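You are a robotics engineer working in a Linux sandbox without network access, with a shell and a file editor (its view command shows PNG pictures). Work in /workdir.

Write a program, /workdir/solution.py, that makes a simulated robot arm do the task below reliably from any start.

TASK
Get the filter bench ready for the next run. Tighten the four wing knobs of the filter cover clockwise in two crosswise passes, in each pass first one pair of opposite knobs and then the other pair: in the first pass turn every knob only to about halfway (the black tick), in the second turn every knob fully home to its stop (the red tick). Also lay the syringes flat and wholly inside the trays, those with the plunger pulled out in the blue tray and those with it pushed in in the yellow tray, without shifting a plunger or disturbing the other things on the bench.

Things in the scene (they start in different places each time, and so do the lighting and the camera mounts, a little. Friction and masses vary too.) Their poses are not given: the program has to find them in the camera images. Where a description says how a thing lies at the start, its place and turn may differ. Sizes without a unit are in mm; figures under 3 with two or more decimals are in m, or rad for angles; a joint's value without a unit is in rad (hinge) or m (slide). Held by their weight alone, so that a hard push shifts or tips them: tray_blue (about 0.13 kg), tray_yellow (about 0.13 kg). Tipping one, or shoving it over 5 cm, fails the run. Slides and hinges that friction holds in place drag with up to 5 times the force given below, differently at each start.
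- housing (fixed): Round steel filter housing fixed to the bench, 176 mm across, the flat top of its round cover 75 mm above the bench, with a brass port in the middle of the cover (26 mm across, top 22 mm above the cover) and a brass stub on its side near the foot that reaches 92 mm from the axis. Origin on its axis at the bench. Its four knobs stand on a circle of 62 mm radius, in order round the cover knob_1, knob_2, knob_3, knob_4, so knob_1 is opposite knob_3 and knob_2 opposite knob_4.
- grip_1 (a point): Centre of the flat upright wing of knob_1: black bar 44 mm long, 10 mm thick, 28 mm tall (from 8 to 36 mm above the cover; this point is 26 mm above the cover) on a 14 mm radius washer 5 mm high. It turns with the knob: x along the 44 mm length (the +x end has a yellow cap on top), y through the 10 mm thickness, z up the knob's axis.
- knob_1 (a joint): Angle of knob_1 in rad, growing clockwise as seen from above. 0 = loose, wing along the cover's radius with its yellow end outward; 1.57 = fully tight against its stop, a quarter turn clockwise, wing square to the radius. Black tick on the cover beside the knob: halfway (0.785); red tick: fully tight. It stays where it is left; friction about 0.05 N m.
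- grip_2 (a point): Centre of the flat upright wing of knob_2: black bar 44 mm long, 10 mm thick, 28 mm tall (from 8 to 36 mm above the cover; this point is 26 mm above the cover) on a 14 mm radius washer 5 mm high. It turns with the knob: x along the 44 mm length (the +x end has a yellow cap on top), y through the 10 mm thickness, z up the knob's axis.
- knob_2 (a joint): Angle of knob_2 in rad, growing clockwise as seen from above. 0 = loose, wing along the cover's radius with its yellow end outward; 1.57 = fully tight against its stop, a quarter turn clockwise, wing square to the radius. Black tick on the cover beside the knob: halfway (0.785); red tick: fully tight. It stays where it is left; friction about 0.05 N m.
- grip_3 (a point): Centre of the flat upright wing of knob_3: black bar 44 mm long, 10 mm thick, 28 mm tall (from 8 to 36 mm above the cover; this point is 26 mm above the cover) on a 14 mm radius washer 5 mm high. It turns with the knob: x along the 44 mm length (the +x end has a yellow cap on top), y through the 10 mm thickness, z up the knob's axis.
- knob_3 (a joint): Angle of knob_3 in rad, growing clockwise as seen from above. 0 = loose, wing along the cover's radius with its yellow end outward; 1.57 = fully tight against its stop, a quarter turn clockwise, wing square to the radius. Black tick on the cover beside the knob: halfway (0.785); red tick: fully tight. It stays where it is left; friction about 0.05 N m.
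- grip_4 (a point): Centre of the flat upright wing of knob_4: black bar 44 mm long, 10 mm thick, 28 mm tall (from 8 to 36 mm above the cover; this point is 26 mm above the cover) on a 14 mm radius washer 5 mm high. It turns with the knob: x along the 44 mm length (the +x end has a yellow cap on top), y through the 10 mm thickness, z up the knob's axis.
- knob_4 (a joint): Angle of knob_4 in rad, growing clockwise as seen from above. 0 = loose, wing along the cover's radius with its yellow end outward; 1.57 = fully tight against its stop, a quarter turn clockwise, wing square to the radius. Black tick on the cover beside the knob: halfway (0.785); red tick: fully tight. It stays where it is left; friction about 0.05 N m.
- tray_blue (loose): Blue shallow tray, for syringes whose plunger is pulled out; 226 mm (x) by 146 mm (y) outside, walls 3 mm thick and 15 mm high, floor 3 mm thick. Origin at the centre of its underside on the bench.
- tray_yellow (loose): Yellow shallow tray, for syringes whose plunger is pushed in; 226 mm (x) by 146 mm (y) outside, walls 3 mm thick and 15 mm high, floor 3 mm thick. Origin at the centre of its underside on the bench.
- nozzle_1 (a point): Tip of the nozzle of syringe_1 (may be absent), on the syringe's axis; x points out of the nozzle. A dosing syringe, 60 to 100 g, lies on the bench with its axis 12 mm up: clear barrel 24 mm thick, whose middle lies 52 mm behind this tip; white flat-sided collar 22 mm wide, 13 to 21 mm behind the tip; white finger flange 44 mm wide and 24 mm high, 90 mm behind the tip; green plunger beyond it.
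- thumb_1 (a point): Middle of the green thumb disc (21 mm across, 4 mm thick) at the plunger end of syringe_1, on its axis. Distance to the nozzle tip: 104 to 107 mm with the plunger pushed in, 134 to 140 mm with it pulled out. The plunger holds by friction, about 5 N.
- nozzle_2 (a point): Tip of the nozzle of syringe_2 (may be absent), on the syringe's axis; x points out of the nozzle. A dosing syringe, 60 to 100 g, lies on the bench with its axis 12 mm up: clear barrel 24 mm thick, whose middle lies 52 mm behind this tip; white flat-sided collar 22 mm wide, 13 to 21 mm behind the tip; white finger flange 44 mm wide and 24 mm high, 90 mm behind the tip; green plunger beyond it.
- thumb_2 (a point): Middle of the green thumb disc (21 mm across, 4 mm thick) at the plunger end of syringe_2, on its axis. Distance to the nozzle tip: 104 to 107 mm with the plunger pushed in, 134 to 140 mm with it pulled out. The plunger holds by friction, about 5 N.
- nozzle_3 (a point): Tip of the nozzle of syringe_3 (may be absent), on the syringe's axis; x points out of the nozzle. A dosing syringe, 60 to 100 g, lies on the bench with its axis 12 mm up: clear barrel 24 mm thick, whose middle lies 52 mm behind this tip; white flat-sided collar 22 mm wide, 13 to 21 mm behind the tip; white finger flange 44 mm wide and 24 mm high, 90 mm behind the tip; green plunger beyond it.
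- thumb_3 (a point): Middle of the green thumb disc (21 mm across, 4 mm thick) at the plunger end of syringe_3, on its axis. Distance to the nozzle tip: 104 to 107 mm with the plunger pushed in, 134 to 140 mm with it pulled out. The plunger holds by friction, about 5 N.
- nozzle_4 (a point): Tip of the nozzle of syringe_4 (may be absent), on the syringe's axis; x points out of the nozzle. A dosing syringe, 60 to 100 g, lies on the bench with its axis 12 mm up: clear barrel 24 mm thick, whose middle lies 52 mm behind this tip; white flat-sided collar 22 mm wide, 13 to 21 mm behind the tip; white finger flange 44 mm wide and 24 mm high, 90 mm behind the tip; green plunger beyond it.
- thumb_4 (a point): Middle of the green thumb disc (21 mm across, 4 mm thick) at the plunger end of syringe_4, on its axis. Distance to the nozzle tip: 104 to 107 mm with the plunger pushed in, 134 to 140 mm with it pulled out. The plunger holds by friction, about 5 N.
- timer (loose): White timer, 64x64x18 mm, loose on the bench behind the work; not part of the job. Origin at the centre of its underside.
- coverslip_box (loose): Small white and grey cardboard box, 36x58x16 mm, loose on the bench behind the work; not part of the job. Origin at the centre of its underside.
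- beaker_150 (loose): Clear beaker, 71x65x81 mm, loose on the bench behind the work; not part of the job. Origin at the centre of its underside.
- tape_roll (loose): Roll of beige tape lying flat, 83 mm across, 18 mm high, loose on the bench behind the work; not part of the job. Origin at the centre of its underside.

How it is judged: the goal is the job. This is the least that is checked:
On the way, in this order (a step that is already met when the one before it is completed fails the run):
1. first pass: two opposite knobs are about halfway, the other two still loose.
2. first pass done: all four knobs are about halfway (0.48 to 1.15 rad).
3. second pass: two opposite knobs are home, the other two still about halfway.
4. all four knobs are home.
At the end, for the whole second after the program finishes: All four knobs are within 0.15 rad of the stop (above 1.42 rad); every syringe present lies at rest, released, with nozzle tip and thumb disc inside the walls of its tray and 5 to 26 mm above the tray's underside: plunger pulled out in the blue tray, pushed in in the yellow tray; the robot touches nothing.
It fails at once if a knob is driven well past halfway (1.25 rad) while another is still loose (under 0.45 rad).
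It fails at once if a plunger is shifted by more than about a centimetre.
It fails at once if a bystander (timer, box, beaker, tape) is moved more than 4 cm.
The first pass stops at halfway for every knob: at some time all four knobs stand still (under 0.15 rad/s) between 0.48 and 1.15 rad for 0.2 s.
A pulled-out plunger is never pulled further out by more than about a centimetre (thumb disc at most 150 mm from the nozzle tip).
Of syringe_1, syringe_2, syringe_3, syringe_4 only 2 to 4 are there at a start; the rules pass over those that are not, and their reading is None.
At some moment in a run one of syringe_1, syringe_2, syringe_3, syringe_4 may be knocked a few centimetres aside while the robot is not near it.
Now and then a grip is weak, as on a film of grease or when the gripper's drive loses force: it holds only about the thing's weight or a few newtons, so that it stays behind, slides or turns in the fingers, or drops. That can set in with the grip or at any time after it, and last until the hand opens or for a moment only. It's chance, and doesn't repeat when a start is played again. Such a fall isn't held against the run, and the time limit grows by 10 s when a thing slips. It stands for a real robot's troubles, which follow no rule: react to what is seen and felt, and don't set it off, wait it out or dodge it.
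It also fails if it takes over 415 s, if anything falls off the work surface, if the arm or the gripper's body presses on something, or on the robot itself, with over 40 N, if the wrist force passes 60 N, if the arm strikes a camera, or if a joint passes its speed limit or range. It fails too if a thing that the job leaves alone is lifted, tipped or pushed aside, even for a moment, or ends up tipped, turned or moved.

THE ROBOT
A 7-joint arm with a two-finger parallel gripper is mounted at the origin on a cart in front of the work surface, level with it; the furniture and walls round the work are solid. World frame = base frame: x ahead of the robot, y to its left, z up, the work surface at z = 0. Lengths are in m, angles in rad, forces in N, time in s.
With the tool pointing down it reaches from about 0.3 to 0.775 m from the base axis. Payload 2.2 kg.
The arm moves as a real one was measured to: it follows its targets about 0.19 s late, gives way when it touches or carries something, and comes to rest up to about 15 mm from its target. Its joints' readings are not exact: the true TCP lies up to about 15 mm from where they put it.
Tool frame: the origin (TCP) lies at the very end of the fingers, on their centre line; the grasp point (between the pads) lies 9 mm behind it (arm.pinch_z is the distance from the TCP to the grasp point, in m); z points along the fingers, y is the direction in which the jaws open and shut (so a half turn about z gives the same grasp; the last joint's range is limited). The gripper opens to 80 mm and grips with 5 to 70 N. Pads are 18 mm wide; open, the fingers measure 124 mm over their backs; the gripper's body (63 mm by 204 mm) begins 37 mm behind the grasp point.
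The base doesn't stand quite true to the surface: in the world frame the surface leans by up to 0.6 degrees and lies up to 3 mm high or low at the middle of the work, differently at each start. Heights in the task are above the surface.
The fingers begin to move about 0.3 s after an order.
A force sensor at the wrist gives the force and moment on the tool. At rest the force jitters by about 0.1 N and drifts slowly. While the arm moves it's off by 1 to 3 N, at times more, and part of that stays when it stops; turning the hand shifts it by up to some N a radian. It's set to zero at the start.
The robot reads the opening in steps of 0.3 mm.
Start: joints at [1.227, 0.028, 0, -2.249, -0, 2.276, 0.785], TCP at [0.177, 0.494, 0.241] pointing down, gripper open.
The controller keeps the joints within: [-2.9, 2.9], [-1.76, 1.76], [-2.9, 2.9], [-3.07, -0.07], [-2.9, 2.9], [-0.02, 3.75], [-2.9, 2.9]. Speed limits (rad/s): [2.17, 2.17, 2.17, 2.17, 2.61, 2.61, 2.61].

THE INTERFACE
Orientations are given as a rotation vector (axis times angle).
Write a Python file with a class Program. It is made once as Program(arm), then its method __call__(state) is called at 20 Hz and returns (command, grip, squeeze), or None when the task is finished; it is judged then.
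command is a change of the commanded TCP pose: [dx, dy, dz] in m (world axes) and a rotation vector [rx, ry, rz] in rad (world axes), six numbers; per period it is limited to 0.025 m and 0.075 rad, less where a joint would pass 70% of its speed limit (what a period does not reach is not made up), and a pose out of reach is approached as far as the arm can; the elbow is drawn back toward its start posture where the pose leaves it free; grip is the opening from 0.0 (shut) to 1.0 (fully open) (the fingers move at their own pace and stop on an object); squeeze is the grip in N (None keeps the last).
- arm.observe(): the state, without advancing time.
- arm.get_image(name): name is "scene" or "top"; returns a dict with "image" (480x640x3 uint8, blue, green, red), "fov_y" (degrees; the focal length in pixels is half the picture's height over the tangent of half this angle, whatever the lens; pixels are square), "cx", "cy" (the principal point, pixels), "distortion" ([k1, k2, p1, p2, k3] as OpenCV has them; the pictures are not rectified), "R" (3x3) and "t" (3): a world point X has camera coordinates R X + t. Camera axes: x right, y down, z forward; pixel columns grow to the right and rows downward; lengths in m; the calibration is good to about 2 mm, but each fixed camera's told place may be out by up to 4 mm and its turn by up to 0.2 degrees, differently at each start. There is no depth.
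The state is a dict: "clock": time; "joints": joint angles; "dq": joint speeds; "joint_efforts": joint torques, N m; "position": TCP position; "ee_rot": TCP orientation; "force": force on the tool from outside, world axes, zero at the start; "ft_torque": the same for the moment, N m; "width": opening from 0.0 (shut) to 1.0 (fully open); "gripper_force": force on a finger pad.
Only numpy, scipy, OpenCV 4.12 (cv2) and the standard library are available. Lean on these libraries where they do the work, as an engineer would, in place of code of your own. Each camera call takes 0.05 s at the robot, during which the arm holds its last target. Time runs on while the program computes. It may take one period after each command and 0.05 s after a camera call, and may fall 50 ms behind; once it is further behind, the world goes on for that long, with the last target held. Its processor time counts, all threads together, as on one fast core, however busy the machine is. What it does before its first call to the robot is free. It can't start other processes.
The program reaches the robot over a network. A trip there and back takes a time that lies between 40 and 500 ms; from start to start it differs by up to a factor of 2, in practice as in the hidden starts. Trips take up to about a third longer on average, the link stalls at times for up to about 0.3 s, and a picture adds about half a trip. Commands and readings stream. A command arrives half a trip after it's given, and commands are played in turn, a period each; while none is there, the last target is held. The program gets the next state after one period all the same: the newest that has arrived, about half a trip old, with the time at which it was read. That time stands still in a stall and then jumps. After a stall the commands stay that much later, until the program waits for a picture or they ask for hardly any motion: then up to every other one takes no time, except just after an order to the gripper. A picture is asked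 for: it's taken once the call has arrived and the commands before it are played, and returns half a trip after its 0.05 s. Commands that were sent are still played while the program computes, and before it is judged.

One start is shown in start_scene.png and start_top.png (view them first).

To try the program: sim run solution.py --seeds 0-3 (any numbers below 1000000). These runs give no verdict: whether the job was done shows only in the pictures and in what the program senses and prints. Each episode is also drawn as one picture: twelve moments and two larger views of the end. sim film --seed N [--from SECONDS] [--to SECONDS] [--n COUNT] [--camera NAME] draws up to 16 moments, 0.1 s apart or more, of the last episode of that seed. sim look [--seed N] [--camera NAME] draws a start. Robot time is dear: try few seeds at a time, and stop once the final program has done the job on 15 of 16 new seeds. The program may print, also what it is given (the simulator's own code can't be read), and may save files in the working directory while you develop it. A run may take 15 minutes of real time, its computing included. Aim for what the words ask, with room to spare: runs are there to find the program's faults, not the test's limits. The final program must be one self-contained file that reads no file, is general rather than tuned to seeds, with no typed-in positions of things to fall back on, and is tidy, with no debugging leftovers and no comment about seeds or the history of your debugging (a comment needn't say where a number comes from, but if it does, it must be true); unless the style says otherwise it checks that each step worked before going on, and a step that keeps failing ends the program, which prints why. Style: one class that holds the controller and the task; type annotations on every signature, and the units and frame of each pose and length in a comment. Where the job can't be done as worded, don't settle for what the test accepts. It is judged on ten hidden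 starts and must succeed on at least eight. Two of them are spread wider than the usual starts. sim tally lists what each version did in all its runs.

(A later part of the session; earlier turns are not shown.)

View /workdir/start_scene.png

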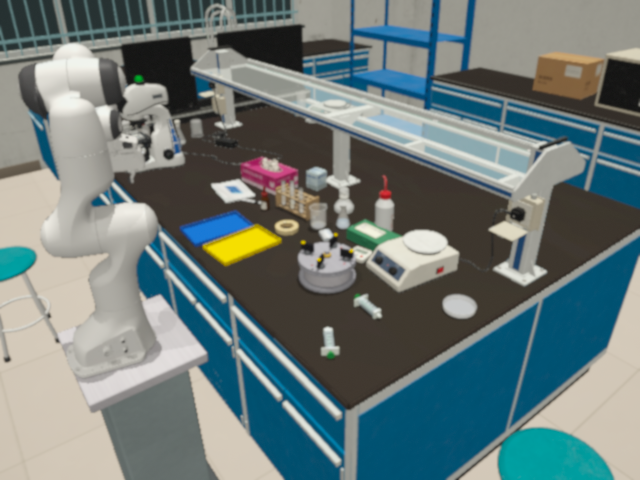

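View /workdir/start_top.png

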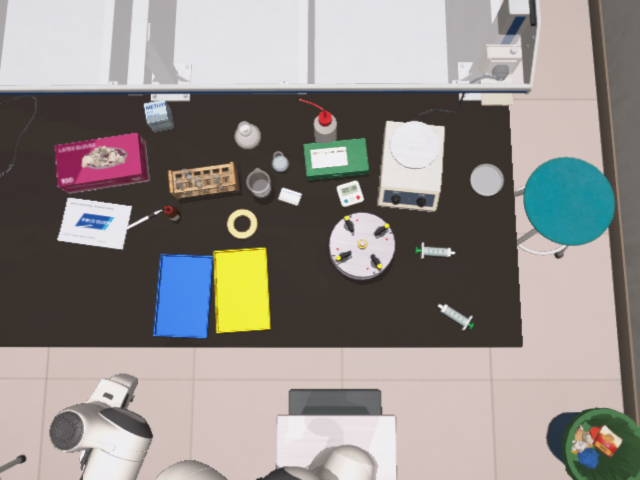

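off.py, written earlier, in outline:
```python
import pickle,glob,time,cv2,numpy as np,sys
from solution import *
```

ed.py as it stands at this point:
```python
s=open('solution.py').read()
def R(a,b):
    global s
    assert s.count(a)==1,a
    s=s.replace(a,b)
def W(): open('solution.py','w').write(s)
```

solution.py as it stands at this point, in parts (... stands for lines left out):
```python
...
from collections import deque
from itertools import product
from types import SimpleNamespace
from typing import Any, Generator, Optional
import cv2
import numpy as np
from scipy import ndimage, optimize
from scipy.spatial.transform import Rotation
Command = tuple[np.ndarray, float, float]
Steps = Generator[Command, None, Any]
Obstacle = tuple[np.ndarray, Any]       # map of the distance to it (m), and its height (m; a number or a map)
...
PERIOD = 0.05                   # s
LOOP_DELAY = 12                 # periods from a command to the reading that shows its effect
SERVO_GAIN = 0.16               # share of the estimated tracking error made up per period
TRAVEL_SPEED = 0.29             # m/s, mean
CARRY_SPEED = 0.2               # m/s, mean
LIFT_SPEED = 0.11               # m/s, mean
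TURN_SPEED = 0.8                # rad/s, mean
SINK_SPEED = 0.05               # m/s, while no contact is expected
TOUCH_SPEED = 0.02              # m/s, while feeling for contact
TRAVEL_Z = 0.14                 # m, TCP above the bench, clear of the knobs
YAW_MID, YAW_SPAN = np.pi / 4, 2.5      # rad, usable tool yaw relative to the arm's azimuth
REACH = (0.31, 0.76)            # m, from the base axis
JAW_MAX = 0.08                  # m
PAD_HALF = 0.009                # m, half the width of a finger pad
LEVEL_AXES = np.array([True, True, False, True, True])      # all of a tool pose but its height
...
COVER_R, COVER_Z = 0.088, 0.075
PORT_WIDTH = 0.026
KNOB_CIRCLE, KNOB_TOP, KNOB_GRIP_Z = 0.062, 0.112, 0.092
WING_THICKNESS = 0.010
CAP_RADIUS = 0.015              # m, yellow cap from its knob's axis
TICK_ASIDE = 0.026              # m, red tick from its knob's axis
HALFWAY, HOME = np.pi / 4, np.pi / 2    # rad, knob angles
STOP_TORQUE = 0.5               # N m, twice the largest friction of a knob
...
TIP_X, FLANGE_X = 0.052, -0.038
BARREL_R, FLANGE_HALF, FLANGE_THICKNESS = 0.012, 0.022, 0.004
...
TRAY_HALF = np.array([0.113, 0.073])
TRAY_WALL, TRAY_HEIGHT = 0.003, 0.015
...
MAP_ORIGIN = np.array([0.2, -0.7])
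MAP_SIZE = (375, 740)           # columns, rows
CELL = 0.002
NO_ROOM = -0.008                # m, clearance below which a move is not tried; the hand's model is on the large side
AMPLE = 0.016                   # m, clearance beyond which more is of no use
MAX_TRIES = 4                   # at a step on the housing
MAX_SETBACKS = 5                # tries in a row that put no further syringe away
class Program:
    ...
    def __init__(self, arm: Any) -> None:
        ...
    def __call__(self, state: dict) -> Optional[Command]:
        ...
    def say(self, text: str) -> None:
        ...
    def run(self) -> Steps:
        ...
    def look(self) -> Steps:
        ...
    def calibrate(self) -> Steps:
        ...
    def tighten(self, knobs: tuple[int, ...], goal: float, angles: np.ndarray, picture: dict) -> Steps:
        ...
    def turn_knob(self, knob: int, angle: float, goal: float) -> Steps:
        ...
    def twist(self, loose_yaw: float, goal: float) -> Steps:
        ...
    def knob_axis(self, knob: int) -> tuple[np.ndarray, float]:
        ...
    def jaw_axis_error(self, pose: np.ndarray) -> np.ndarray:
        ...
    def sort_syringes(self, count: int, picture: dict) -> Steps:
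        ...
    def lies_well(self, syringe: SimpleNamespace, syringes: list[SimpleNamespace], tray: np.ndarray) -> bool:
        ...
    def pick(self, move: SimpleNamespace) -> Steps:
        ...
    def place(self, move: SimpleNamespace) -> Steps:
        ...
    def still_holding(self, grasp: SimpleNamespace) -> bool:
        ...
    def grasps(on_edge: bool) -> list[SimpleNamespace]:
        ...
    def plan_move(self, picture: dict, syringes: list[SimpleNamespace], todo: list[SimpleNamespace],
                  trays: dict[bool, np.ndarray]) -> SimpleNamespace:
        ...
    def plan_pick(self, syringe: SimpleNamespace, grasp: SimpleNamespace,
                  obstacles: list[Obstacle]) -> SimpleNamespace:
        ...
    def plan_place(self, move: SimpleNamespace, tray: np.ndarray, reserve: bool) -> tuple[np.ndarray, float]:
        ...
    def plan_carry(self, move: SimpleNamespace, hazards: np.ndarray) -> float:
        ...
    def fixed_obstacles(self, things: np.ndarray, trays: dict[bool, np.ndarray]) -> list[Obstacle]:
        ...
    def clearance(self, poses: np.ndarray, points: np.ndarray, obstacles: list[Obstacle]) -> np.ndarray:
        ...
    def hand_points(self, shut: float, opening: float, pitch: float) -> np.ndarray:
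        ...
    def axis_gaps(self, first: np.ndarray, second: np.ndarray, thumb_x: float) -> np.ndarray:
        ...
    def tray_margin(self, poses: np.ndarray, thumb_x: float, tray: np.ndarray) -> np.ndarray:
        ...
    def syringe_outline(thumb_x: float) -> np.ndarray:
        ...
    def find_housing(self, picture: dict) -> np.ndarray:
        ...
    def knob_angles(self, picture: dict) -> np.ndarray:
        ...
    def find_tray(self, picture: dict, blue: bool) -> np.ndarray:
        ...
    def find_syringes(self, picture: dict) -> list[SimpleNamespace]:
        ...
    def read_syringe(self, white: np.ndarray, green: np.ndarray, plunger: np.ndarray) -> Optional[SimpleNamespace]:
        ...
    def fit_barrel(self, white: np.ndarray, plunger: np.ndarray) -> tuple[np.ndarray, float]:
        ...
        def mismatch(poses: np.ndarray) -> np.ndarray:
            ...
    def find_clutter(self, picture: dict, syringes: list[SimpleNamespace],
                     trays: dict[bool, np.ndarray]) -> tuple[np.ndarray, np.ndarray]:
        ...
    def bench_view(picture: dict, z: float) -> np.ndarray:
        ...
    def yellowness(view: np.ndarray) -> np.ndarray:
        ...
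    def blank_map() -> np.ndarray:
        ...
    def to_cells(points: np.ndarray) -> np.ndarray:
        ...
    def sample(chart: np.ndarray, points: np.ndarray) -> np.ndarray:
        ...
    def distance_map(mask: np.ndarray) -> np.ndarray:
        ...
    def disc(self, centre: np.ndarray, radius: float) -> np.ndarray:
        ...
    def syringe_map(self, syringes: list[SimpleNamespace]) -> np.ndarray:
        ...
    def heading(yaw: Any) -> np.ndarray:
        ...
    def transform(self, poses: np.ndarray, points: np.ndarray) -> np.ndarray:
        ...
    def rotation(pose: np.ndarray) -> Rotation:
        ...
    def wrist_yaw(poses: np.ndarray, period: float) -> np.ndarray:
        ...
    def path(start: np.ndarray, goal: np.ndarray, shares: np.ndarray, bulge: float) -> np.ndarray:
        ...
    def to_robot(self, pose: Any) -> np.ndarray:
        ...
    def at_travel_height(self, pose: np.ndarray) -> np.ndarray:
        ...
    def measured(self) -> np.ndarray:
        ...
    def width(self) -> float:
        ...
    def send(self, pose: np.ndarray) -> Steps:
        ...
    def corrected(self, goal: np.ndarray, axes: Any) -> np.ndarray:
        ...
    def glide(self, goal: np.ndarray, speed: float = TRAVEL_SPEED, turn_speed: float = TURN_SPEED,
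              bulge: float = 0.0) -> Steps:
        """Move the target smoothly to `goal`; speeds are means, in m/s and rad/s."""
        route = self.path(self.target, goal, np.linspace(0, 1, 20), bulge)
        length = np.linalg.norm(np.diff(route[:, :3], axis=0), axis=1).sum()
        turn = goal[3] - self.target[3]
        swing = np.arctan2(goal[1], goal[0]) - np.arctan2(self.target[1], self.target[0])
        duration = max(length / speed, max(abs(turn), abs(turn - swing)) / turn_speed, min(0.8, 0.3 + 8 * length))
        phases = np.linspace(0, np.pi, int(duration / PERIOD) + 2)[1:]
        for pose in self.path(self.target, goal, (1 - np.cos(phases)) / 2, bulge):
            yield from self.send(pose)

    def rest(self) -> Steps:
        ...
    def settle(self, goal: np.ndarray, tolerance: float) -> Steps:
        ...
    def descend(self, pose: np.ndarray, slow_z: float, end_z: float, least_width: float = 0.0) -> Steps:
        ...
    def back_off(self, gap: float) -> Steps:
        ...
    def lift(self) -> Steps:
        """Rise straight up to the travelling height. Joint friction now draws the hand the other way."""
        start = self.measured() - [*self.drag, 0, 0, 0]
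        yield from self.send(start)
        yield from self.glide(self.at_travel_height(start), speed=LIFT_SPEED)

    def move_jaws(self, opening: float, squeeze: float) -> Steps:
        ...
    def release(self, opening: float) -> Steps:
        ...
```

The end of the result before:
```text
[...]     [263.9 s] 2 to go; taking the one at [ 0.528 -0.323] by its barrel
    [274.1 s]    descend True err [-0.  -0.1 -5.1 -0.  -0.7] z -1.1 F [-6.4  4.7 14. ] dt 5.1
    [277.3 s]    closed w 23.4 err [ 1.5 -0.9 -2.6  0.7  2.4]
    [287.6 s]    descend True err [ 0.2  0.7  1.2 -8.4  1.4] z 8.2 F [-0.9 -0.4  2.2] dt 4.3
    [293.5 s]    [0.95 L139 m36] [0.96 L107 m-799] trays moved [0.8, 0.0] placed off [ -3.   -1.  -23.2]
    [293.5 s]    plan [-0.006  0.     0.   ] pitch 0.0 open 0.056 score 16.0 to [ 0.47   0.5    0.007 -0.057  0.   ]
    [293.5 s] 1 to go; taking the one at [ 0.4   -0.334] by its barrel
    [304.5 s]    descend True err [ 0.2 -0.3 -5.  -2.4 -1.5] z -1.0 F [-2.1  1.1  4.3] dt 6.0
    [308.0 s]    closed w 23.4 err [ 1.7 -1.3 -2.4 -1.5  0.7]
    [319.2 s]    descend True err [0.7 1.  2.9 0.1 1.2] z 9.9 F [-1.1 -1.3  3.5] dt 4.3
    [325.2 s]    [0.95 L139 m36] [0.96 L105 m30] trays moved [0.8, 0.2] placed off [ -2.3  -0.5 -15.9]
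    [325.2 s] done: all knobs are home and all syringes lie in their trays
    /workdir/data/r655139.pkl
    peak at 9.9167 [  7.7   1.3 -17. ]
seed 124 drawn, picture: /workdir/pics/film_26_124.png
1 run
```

```bash
cd /workdir; python3 - <<'E'
from off import *
L,pics=pickle.load(open('data/r655139.pkl','rb'));P=Program(None);out=[]
o=P.read_syringe
def rs(w,g,p):
    r=o(w,g,p);print(p,P.fit_barrel(w,p),r and r.pulled);return r
P.read_syringe=rs
for i in (4,5):
    print(i);P.find_syringes(pics[i][1]);out.append(cv2.resize(P.bench_view(pics[i][1],.012)[130:250,60:220].clip(0,255).astype(np.uint8),None,fx=4,fy=4,interpolation=2))
cv2.imwrite('m.png',np.hstack(out))
E
```

View /workdir/m.png

```text
4
[ 0.587 -0.329] (array([ 0.52 , -0.346,  3.381]), np.float64(0.9572748376312382)) True
[ 0.44  -0.315] (array([ 0.394, -0.337,  3.594]), np.float64(0.9575007728093597)) False
5
[ 0.586 -0.312] (array([ 0.518, -0.312,  3.137]), np.float64(0.9578969914093364)) True
[ 0.44  -0.315] (array([ 0.519, -0.312, -0.016]), np.float64(0.8331620998198198)) False
```

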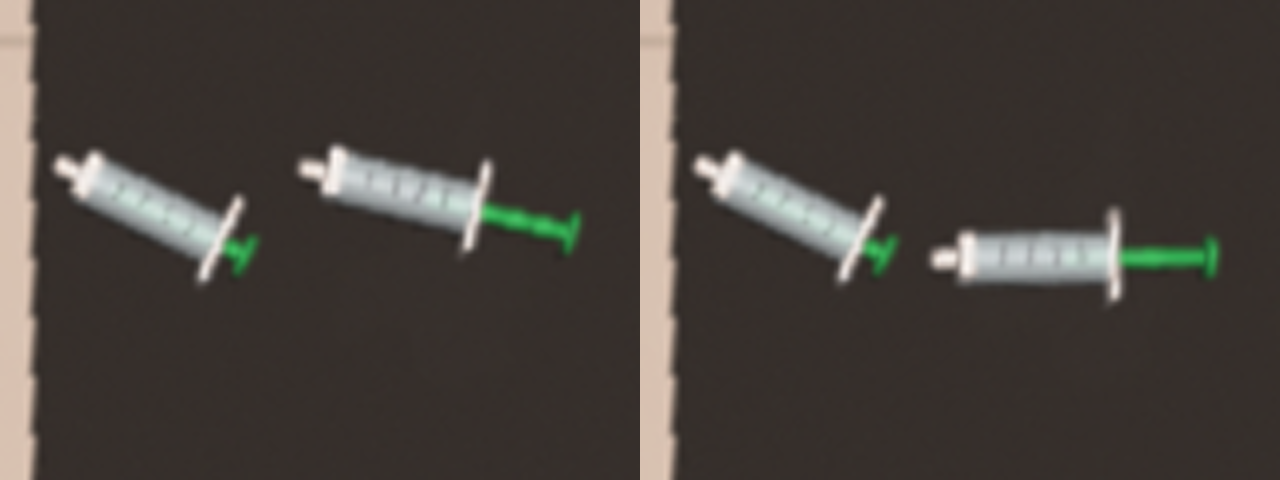

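```bash
cd /workdir; python3 - <<'E'
from ed import *
import ed
a=ed.s.index('        yaw, ahead = (axis.ravel()');b=ed.s.index('    def find_clutter(')
R(ed.s[a:b],'''        yaw, ahead = np.meshgrid(np.arange(48) * np.pi / 24, np.arange(0.044, 0.082, 0.006))
        guesses = np.dstack([plunger + ahead[..., None] * self.heading(yaw), yaw])
        misfit = mismatch(guesses)
        promising = (misfit == ndimage.minimum_filter(misfit, size=(15, 5), mode="wrap")) & (misfit < -0.55)
        steps = np.r_[np.zeros((1, 3)), np.diag([0.003, 0.003, 0.06])]
        fits = [optimize.minimize(mismatch, guess, method="Nelder-Mead",
                                  options={"initial_simplex": guess + steps, "xatol": 3e-4, "fatol": 1e-3})
                for guess in guesses[promising]]
        return min(((fit.x, -fit.fun) for fit in fits), key=lambda fit: -fit[1], default=(np.zeros(3), 0.0))

''')
R("if match < 0.72 or rod.max() < 0.16:","if match < 0.72 or rod[xs > -0.057].max() < 0.14:")
W()
E
python3 - <<'E'
from off import *
for f in ['r655139','drops','r618793','r614070','r613326','r609916']:
    L,pics=pickle.load(open(f'data/{f}.pkl','rb'));P=Program(None);t=time.process_time()
    print(f,[len(P.find_syringes(p)) for _,p in pics[:15]],(time.process_time()-t)/len(pics[:15]))
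E
cat > drop.py <<'E'

Dev=Program
class Program(Dev):
    """Recovery test: skips the knobs; first stands each syringe on edge on the bench."""
    n=0
    def tighten(s,k,g,a,p):
        if len(k)==2 and g==HOME and k[0]==1: p=yield from s.look()
        return a,p
    def plan_move(s,pic,sy,todo,tr):
        flat=[x for x in todo if not x.on_edge and x.pose[1]<0]
        if not flat or s.n>=3: return super().plan_move(pic,sy,todo,tr)
        s.n+=1;G=s.grasps;s.grasps=lambda e:[g for g in G(e) if g.part=='flange']
        m=super().plan_move(pic,sy,flat,tr);del s.grasps
        m.place=m.pick.copy();m.bulge=0
        m.place[4]=1.15*np.sign(s.heading(m.pick[3])@(m.entry-m.pick)[:2]);m.place[2]=.035
        return m
E
cat solution.py tail.py drop.py > dropdev.py; sim run dropdev.py --seeds 101
```

```text
r655139 [2, 2, 2, 2, 2, 2, 2, 2, 2, 2, 2, 2, 2, 2, 2] 0.1723607766666667
drops [4, 4, 4, 4, 4, 4, 4, 4, 4, 3, 3, 2, 2, 2, 2] 0.23121469253333332
r618793 [4, 4, 4, 4, 4, 4, 4] 0.27429010785714275
r614070 [4, 4, 4, 4, 4, 4, 4, 4, 4, 4, 4] 0.24763293227272729
r613326 [4, 4, 4, 4, 4, 4, 4, 4, 4] 0.22985908477777764
r609916 [4, 4, 4, 4, 4, 4, 4, 4, 4, 4, 4] 0.5177091710909092
seed 101: ran (180.28 s, 2.25 s of it while the program computed)
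  peaks (forces smoothed over 0.04 s; joint_speed as a share of its limit): {'wrist_N': 10.3, 'joint_speed': 0.69}
  printed:
    [  0.0 s]    [0.96 L141 m-731] [0.96 L108 m-597] trays moved [0.0, 0.0]
    [  0.0 s] housing at [0.592 0.09  0.995], knobs at [-0.01  0.12  0.24 -0.05], 2 syringes
    [  7.4 s]    descend True err [  0.1  -0.2 -61.8   3.6  -0.6] z 78.2 F [-4.2 -0.5  4.4] dt 3.4
    [ 10.9 s]    jaw err [3.2 0.7] w 24.9 F [ 0.1 -0.2 -1.2] z 78.7
    [ 19.8 s]    descend True err [  0.   -0.1 -64.7  -2.7  -0.4] z 75.3 F [-0.8 -0.1  3.2] dt 3.9
    [ 23.0 s]    jaw err [ 1.4 -6.4] w 24.9 F [ 4.3 -2.2 -4.1] z 78.1
    [ 25.4 s] robot minus camera: [ 4.6 -5.7  3.5] mm
    [ 28.2 s]    [0.96 L141 m-731] [0.96 L108 m-597] trays moved [0.0, 0.1]
    [ 28.2 s]    plan [-0.038  0.02   1.571] pitch 0.0 open 0.026 score 6.4 to [0.55  0.44  0.007 1.551 0.   ]
    [ 28.2 s] 2 to go; taking the one at [ 0.485 -0.291] by its flange
    [ 37.8 s]    descend True err [ 0.1 -0.2 -5.3 -0.3 -0.2] z -1.3 F [-4.6  2.9  8.7] dt 4.8
    [ 42.6 s]    closed w 3.5 err [-1.2  0.9  1.1  0.3 15.3]
    [ 50.2 s]    descend True err [ 0.000e+00 -7.000e-01 -1.210e+01 -4.000e-01  6.911e+02] z 22.9 F [-0.2  0.3  2.7] dt 4.4
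    [ 57.6 s]    [0.95 L141 m-746] [0.96 L108 m-597] trays moved [0.0, 0.1] placed off [   -9.4  -741.2 -2022.8]
    [ 57.6 s]    plan [-0.038  0.02   1.571] pitch 0.0 open 0.026 score 6.4 to [0.55  0.44  0.007 1.551 0.   ]
    [ 57.6 s] 2 to go; taking the one at [ 0.468 -0.305] by its flange
    [ 67.2 s]    descend True err [-0.1 -0.2 -5.5  0.  23.7] z -1.5 F [-1.4  2.2  9. ] dt 5.0
    [ 72.7 s]    closed w 3.5 err [-1.1  1.   1.2  0.4 53.8]
    [ 80.3 s]    descend True err [ 0.00e+00 -2.00e-01 -1.55e+01 -1.00e-01  7.70e+02] z 19.5 F [-0.1  0.5  2.4] dt 4.4
    [ 87.7 s]    [0.96 L142 m-752] [0.96 L108 m-597] trays moved [0.0, 0.1] placed off [    3.3  -745.8 -1990.9]
    [ 87.7 s]    plan [-0.038  0.02   1.571] pitch 0.0 open 0.026 score 6.4 to [0.549 0.434 0.007 1.551 0.   ]
    [ 87.7 s] 2 to go; taking the one at [ 0.481 -0.311] by its flange
    [ 97.4 s]    descend True err [ 0.  -0.2 -5.1 -0.2 26.3] z -1.1 F [-5.   4.2 13.6] dt 5.0
    [103.4 s]    closed w 3.5 err [-1.2  0.9  1.6  0.2 56.5]
    [111.3 s]    descend True err [ 3.000e-01 -4.000e-01 -1.580e+01  0.000e+00  7.762e+02] z 19.2 F [-0.2  0.2  2.4] dt 4.7
    [118.8 s]    [0.96 L142 m-758] [0.96 L108 m-597] trays moved [0.0, 0.0] placed off [   18.4  -745.6 -1959.3]
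    [118.8 s]    plan [-0.006  0.     0.   ] pitch 0.0 open 0.056 score 16.0 to [0.482 0.29  0.007 0.029 0.   ]
    [118.8 s] 2 to go; taking the one at [ 0.609 -0.33 ] by its barrel
    [128.6 s]    descend True err [ 0.3 -0.2 -1.1 -0.4 39.4] z 2.9 F [-1.9  1.1  3.4] dt 4.7
    [131.7 s]    closed w 23.4 err [  2.3  -2.4   1.5 -12.   60.5]
    [142.3 s]    descend True err [ 0.7  1.4 -2.7 -9.7 33.5] z 4.3 F [-0.3 -0.5  3.9] dt 4.6
    [148.2 s]    [0.96 L142 m-758] [0.97 L106 m32] trays moved [0.0, 0.1] placed off [ 0.6 -5.3 -1.6]
    [148.2 s]    plan [-0.006  0.     0.   ] pitch 0.0 open 0.056 score 16.0 to [ 0.544  0.448  0.007 -0.02   0.   ]
    [148.2 s] 1 to go; taking the one at [ 0.528 -0.297] by its barrel
    [157.6 s]    descend True err [ 0.2 -0.2 -3.3  0.3 45.4] z 0.7 F [-3.1  1.7  4.4] dt 4.8
    [161.5 s]    closed w 23.4 err [  1.4  -1.6  -0.8 -15.5  71.4]
    [172.4 s]    descend True err [ 0.9  1.3 -1.6 -0.1 33.5] z 5.4 F [-0.6 -0.4  3.9] dt 4.4
    [178.1 s]    [0.95 L139 m35] [0.97 L106 m32] trays moved [1.9, 0.1] placed off [ 5.9 -2.5 -0.4]
    [178.1 s] done: all knobs are home and all syringes lie in their trays
    /workdir/data/r637445.pkl
    peak at 97.425 [-5.   4.2 13.6]
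seed 101 drawn, picture: /workdir/pics/film_27_101.png
1 run
```

```bash
cd /workdir; python3 - <<'E'
from ed import *
R('''        duration = max(length / speed, max(abs(turn), abs(turn - swing)) / turn_speed, min(0.8, 0.3 + 8 * length))
''','''        angle = max(abs(turn), abs(turn - swing)) + abs(goal[4] - self.target[4])
        duration = max(length / speed, angle / turn_speed, min(0.8, 0.2 + 8 * length))
''')
R("        yield from self.send(start)\n","        yield from self.glide(start)\n")
W()
E
sed -i 's/s.n>=3/s.n>=2/' drop.py; cat solution.py tail.py drop.py > dropdev.py; sim run dropdev.py --seeds 101
```

```text
seed 101: stopped at 113.54 s: the arm or the gripper's body pressed on something with over 40 N (113.54 s, 1.19 s of it while the program computed)
  peaks (forces smoothed over 0.04 s; joint_speed as a share of its limit): {'wrist_N': 13.59, 'joint_speed': 0.7}
  printed:
    [  0.0 s]    [0.96 L141 m-731] [0.96 L108 m-597] trays moved [0.0, 0.0]
    [  0.0 s] housing at [0.592 0.09  0.995], knobs at [-0.01  0.12  0.24 -0.05], 2 syringes
    [  6.8 s]    descend True err [  0.2  -0.1 -61.8   2.2  -0.8] z 78.2 F [-3.7 -0.5  4.9] dt 3.2
    [ 10.0 s]    jaw err [3.2 0.7] w 24.9 F [-0.3  0.1 -0.5] z 78.7
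    [ 18.8 s]    descend True err [ -0.1  -0.1 -64.7  -2.7  -0.4] z 75.3 F [-1.3 -0.2  3.6] dt 3.9
    [ 22.0 s]    jaw err [ 1.4 -6.4] w 24.9 F [ 4.5 -2.1 -4.2] z 78.1
    [ 24.4 s] robot minus camera: [ 4.6 -5.7  3.5] mm
    [ 27.2 s]    [0.96 L141 m-731] [0.96 L108 m-596] trays moved [0.0, 0.1]
    [ 27.2 s]    plan [-0.038  0.02   1.571] pitch 0.0 open 0.026 score 6.4 to [0.55  0.44  0.007 1.551 0.   ]
    [ 27.2 s] 2 to go; taking the one at [ 0.485 -0.291] by its flange
    [ 36.7 s]    descend True err [ 0.1 -0.2 -5.3 -0.4 -0.2] z -1.3 F [-4.4  3.2  8.6] dt 4.8
    [ 41.4 s]    closed w 3.5 err [-1.2  0.9  1.2  0.4 15.4]
    [ 52.0 s]    descend True err [-13.    2.9   3.9  -6.   74. ] z 38.9 F [ 0.9 -0.1  2.5] dt 5.9
    [ 60.1 s]    [0.96 L141 m-704] [0.96 L108 m-597] trays moved [0.0, 0.1] placed off [  -91.9  -699.2 -2065.4]
    [ 60.1 s]    plan [-0.038  0.02   1.571] pitch 0.0 open 0.026 score 6.4 to [0.55  0.44  0.007 1.551 0.   ]
    [ 60.1 s] 2 to go; taking the one at [ 0.384 -0.262] by its flange
    [ 71.9 s]    descend True err [-10.8  -0.3  -7.7  -0.1  79.8] z -3.7 F [-6.1  4.9 17.4] dt 7.3
    [ 77.9 s]    closed w 3.5 err [ -7.9  -0.2  -5.6  -0.  110. ]
    [ 88.6 s]    descend True err [-12.1  -0.1   3.   -3.9  80.8] z 38.0 F [-0.7  0.5  2.8] dt 5.8
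    [ 96.6 s]    [0.89 EDGE L140 m-680] [0.96 L108 m-597] trays moved [0.0, 0.1] placed off [ -145.   -674.1 -2036. ]
    [ 96.6 s]    plan [-0.038  0.     1.571] pitch 0.0 open 0.02 score 16.0 to [0.56  0.443 0.037 1.027 0.9  ]
    [ 96.6 s] 2 to go; taking the one at [ 0.35  -0.247] by its upper wing
    [107.6 s]    descend True err [-9.4 -0.8 -5.6  0.8 86.7] z 28.4 F [-0.3  0.4  4.9] dt 6.3
    [109.7 s]    closed w 0.5 err [-12.6   0.8  -6.    0.4 106.8]
    [109.7 s] bad grip, jaws at 0.5 mm
seed 101 drawn, picture: /workdir/pics/film_28_101.png
1 run
```

```bash
cd /workdir; sim film --seed 101 --from 44 --to 56 --n 4; sim film --seed 101 --from 110 --to 113.5 --n 6; ls -t pics | head -3
```

View /workdir/pics/film_28_101.png

```text
picture: /workdir/pics/part_1_101.png
picture: /workdir/pics/part_2_101.png
part_2_101.png
part_1_101.png
film_28_101.png
```

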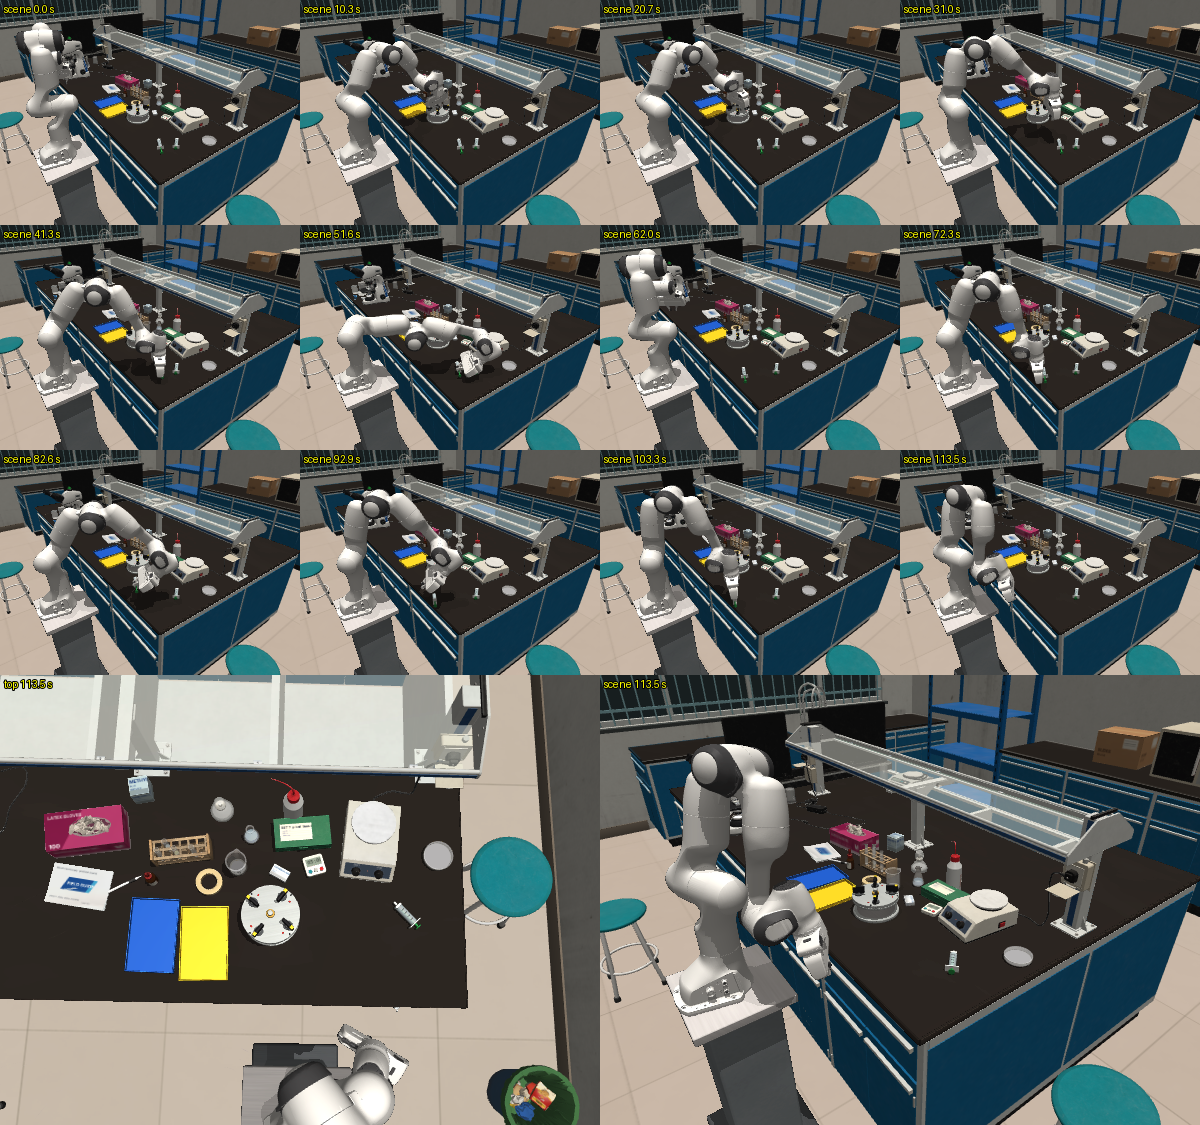

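```bash
cd /workdir; python3 - <<'E'
from ed import *
import ed,re
R('''        yield from self.glide(self.park)
        yield from self.rest()
''','''        yield from self.travel(self.park)
''')
R('''            yield from self.glide(pose)
            yield from self.rest()
            cover''','''            yield from self.travel(pose)
            cover''')
R('''        yield from self.glide(pose)
        yield from self.rest()
        blocked''','''        yield from self.travel(pose)
        blocked''')
R('''        yield from self.glide(self.at_travel_height(entry))
        yield from self.rest()
''','''        yield from self.travel(self.at_travel_height(entry))
''')
R('''        yield from self.glide(self.at_travel_height(pose), speed=CARRY_SPEED, bulge=move.bulge)
        yield from self.rest()
''','''        yield from self.travel(self.at_travel_height(pose), CARRY_SPEED, move.bulge)
''')
R('''    def rest(self)''','''    def travel(self, goal: np.ndarray, speed: float = TRAVEL_SPEED, bulge: float = 0.0) -> Steps:
        """Glide to `goal` through free space and check that the hand has arrived.

        If it has not, the robot has cut a command short, so the target is taken afresh from the readings.
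        """
        for _ in range(3):
            yield from self.glide(goal, speed, bulge=bulge)
            yield from self.rest()
            attitude = Rotation.from_rotvec(self.state["ee_rot"])
            turn = (self.rotation(goal) * attitude.inv()).magnitude()
            if np.linalg.norm(self.measured()[:3] - goal[:3]) < 0.02 and turn < 0.06:
                return
            self.target, self.attitude, bulge = self.measured(), attitude, 0.0
        raise RuntimeError(f"the arm does not reach {goal[:3].round(3)}")

    def rest(self)''')
R('''        turn = (self.rotation(pose) * self.rotation(self.target).inv()).as_rotvec()
''','''        turn = (self.rotation(pose) * self.attitude.inv()).as_rotvec()
        turn *= MAX_TURN / max(np.linalg.norm(turn), MAX_TURN)
        self.attitude = Rotation.from_rotvec(turn) * self.attitude
''')
R("SINK_SPEED =","MAX_TURN = 0.07                 # rad per period\nSINK_SPEED =")
R("        self.sent: deque","        self.attitude = Rotation.identity()     # tool orientation last commanded, robot frame\n        self.sent: deque")
R("        self.park = self.target.copy()\n","        self.attitude = self.rotation(self.target)\n        self.park = self.target.copy()\n")
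R('''at=np.array([FLANGE_X, 0.0, np.pi / 2]), touch_z=0.033,
                            gap=0.001, roll=roll, opening=0.02, cost=0.0) for roll in (0.9, -0.9)]''',
'''at=np.array([FLANGE_X, -side * 0.005, np.pi / 2]),
                            touch_z=0.032, gap=0.001, pitch=side * 0.48, tilt_back=True, opening=0.02, cost=0.0)
                       for side in (1, -1)]''')
R("pitch=0.0, roll=0.0, width=2 * BARREL_R,\n                      release","pitch=0.0, tilt_back=False,\n                      width=2 * BARREL_R, release")
R('''`pitch` is its tilt, to which
        `roll` is added on the way to the tray (rad). Widths are in m, and `cost` is the clearance (m) that a
        plainer grasp is worth.''','''`pitch` is its tilt (rad), which
        with `tilt_back` is reversed on the way to the tray. Widths are in m, and `cost` is the clearance (m) that
        a plainer grasp is worth.''')
R('''        poses[:, 4] += grasp.roll
        hand = self.hand_points(grasp.width, grasp.release, move.pick[4] + grasp.roll)
''','''        poses[:, 4] *= -1 if grasp.tilt_back else 1
        hand = self.hand_points(grasp.width, grasp.release, poses[0, 4])
''')
R('''            room[(radius < REACH[0]) | (radius > REACH[1]) | (twist > YAW_SPAN)] = -1.0
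''','''            tilt = np.abs(poses[:, 4])
            room[(radius < REACH[0]) | (radius + 0.06 * tilt > REACH[1]) | (twist + tilt > YAW_SPAN)] = -1.0
''')
W()
E
cat > drop.py <<'E'

Dev=Program
class Program(Dev):
    """Recovery test: skips the knobs; first stands each syringe on edge on the bench."""
    n=0
    def tighten(s,k,g,a,p):
        if len(k)==2 and g==HOME and k[0]==1: p=yield from s.look()
        return a,p
    def plan_move(s,pic,sy,todo,tr):
        flat=[x for x in todo if not x.on_edge and x.pose[1]<0]
        if not flat or s.n>=3: return super().plan_move(pic,sy,todo,tr)
        s.n+=1;G=s.grasps
        s.grasps=lambda e:[SimpleNamespace(**dict(vars(g),pitch=-.58*np.sign(g.sweep),touch_z=.005)) for g in G(e) if g.part=='flange']
        m=super().plan_move(pic,sy,flat,tr);del s.grasps
        m.place=m.pick.copy();m.bulge=0
        m.place[4]*=-1;m.place[2]=.035
        return m
E
cat solution.py tail.py drop.py > dropdev.py; sim run dropdev.py --seeds 103
```

```text
seed 103: ran (143.38 s, 1.52 s of it while the program computed)
  peaks (forces smoothed over 0.04 s; joint_speed as a share of its limit): {'wrist_N': 14.13, 'joint_speed': 0.69}
  printed:
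    [  0.0 s]    [0.97 L141 m-385] [0.97 L108 m-705] trays moved [0.0, 0.0]
    [  0.0 s] housing at [0.472 0.099 1.026], knobs at [0.03 0.16 0.11 0.  ], 2 syringes
    [  6.9 s]    descend True err [ -2.1  -0.1 -63.5  -1.1   3.5] z 76.5 F [-5.4 -1.  10. ] dt 3.3
    [ 10.7 s]    jaw err [1.7 0.4] w 22.4 F [ 1.5  0.4 -1.9] z 79.5
    [ 20.1 s]    descend True err [ -0.5  -0.2 -65.2  -3.7   0.9] z 74.8 F [-2.4 -0.4  5. ] dt 4.1
    [ 23.8 s]    jaw err [  3.  -12.3] w 24.9 F [ 4.7 -4.6 -5.6] z 78.3
    [ 26.2 s] robot minus camera: [  4.7 -11.9   1.3] mm
    [ 28.8 s]    [0.97 L141 m-385] [0.97 L109 m-731] trays moved [0.0, 0.3]
    [ 28.8 s]    plan [-0.038 -0.02   1.571] pitch 0.58 open 0.026 score 6.4 to [0.463 0.313 0.012 1.337 0.58 ]
    [ 28.8 s] 2 to go; taking the one at [ 0.459 -0.133] by its flange
    [ 38.0 s]    descend True err [ 0.4 -0.1 -7.8  0.7  2.9] z 1.2 F [-1.5  0.4  3.4] dt 5.0
    [ 42.0 s]    closed w 3.3 err [ 0.1 -1.5 -5.7  0.8  1.3]
    [ 51.1 s]    descend True err [ 1.1 -0.7  5.1  0.8 -3.7] z 40.1 F [-0.6  0.5  2.4] dt 3.8
    [ 58.1 s]    [0.93 EDGE L142 m-389] [0.97 L109 m-731] trays moved [0.2, 0.2] placed off [  -1.7 -452.5   61. ]
    [ 58.1 s]    plan [-0.038 -0.02   1.571] pitch 0.58 open 0.026 score 6.4 to [0.409 0.492 0.012 0.821 0.58 ]
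    [ 58.1 s] 2 to go; taking the one at [ 0.502 -0.248] by its flange
    [ 68.3 s]    descend True err [ 0.2 -0.3 -7.1  1.9  2. ] z 1.9 F [-1.9  0.9  3.8] dt 5.4
    [ 72.2 s]    closed w 3.3 err [ 1.2 -0.9 -2.5 -0.3 -2. ]
    [ 80.9 s]    descend True err [  0.7  -0.4   8.8  -1.2 -13.2] z 43.8 F [-0.5  0.3  3.7] dt 4.1
    [ 88.3 s]    [0.93 EDGE L142 m-389] [0.92 EDGE L110 m-731] trays moved [0.1, 0.3] placed off [  51.9 -609.6  576.4]
    [ 88.3 s]    plan [-0.038 -0.005  1.571] pitch 0.48 open 0.02 score 16.0 to [ 0.479  0.304  0.036  1.336 -0.48 ]
    [ 88.3 s] 2 to go; taking the one at [ 0.464 -0.128] by its upper wing
    [ 96.7 s]    descend True err [ 1.4  0.3 -2.2 -3.6  6.4] z 30.8 F [-0.8  0.3  4.1] dt 4.3
    [ 98.4 s]    closed w 3.5 err [ 2.3 -1.1 -1.9 14.2  4.9]
    [108.7 s]    descend True err [  0.3   0.3  -2.2  -1.3 -13.6] z 33.8 F [-0.7  0.2  2.2] dt 4.8
    [114.6 s]    [0.92 EDGE L110 m-731] [0.95 L138 m16] trays moved [0.2, 0.2] placed off [ -3.5 -20.  -47.1]
    [114.6 s]    plan [-0.038 -0.005  1.571] pitch 0.48 open 0.02 score 16.0 to [ 0.426  0.488  0.036  1.61  -0.48 ]
    [114.6 s] 1 to go; taking the one at [ 0.512 -0.242] by its upper wing
    [123.3 s]    descend True err [ 0.9 -0.1 -0.2  0.1  1.7] z 32.8 F [-1.   0.5  2.9] dt 4.1
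    [125.0 s]    closed w 3.5 err [ 2.  -1.1  0.1 17.1  3.8]
    [135.7 s]    descend True err [  0.3   0.4  -1.9  -1.1 -15.7] z 34.1 F [-0.3  0.1  2.2] dt 3.9
    [141.4 s]    [0.95 L138 m16] [0.97 L105 m26] trays moved [0.0, 0.3] placed off [  2.7 -23.8 -55.8]
    [141.4 s] done: all knobs are home and all syringes lie in their trays
    /workdir/data/r643701.pkl
    peak at 10.4583 [10.   3.2 -9.5]
seed 103 drawn, picture: /workdir/pics/film_29_103.png
1 run
```

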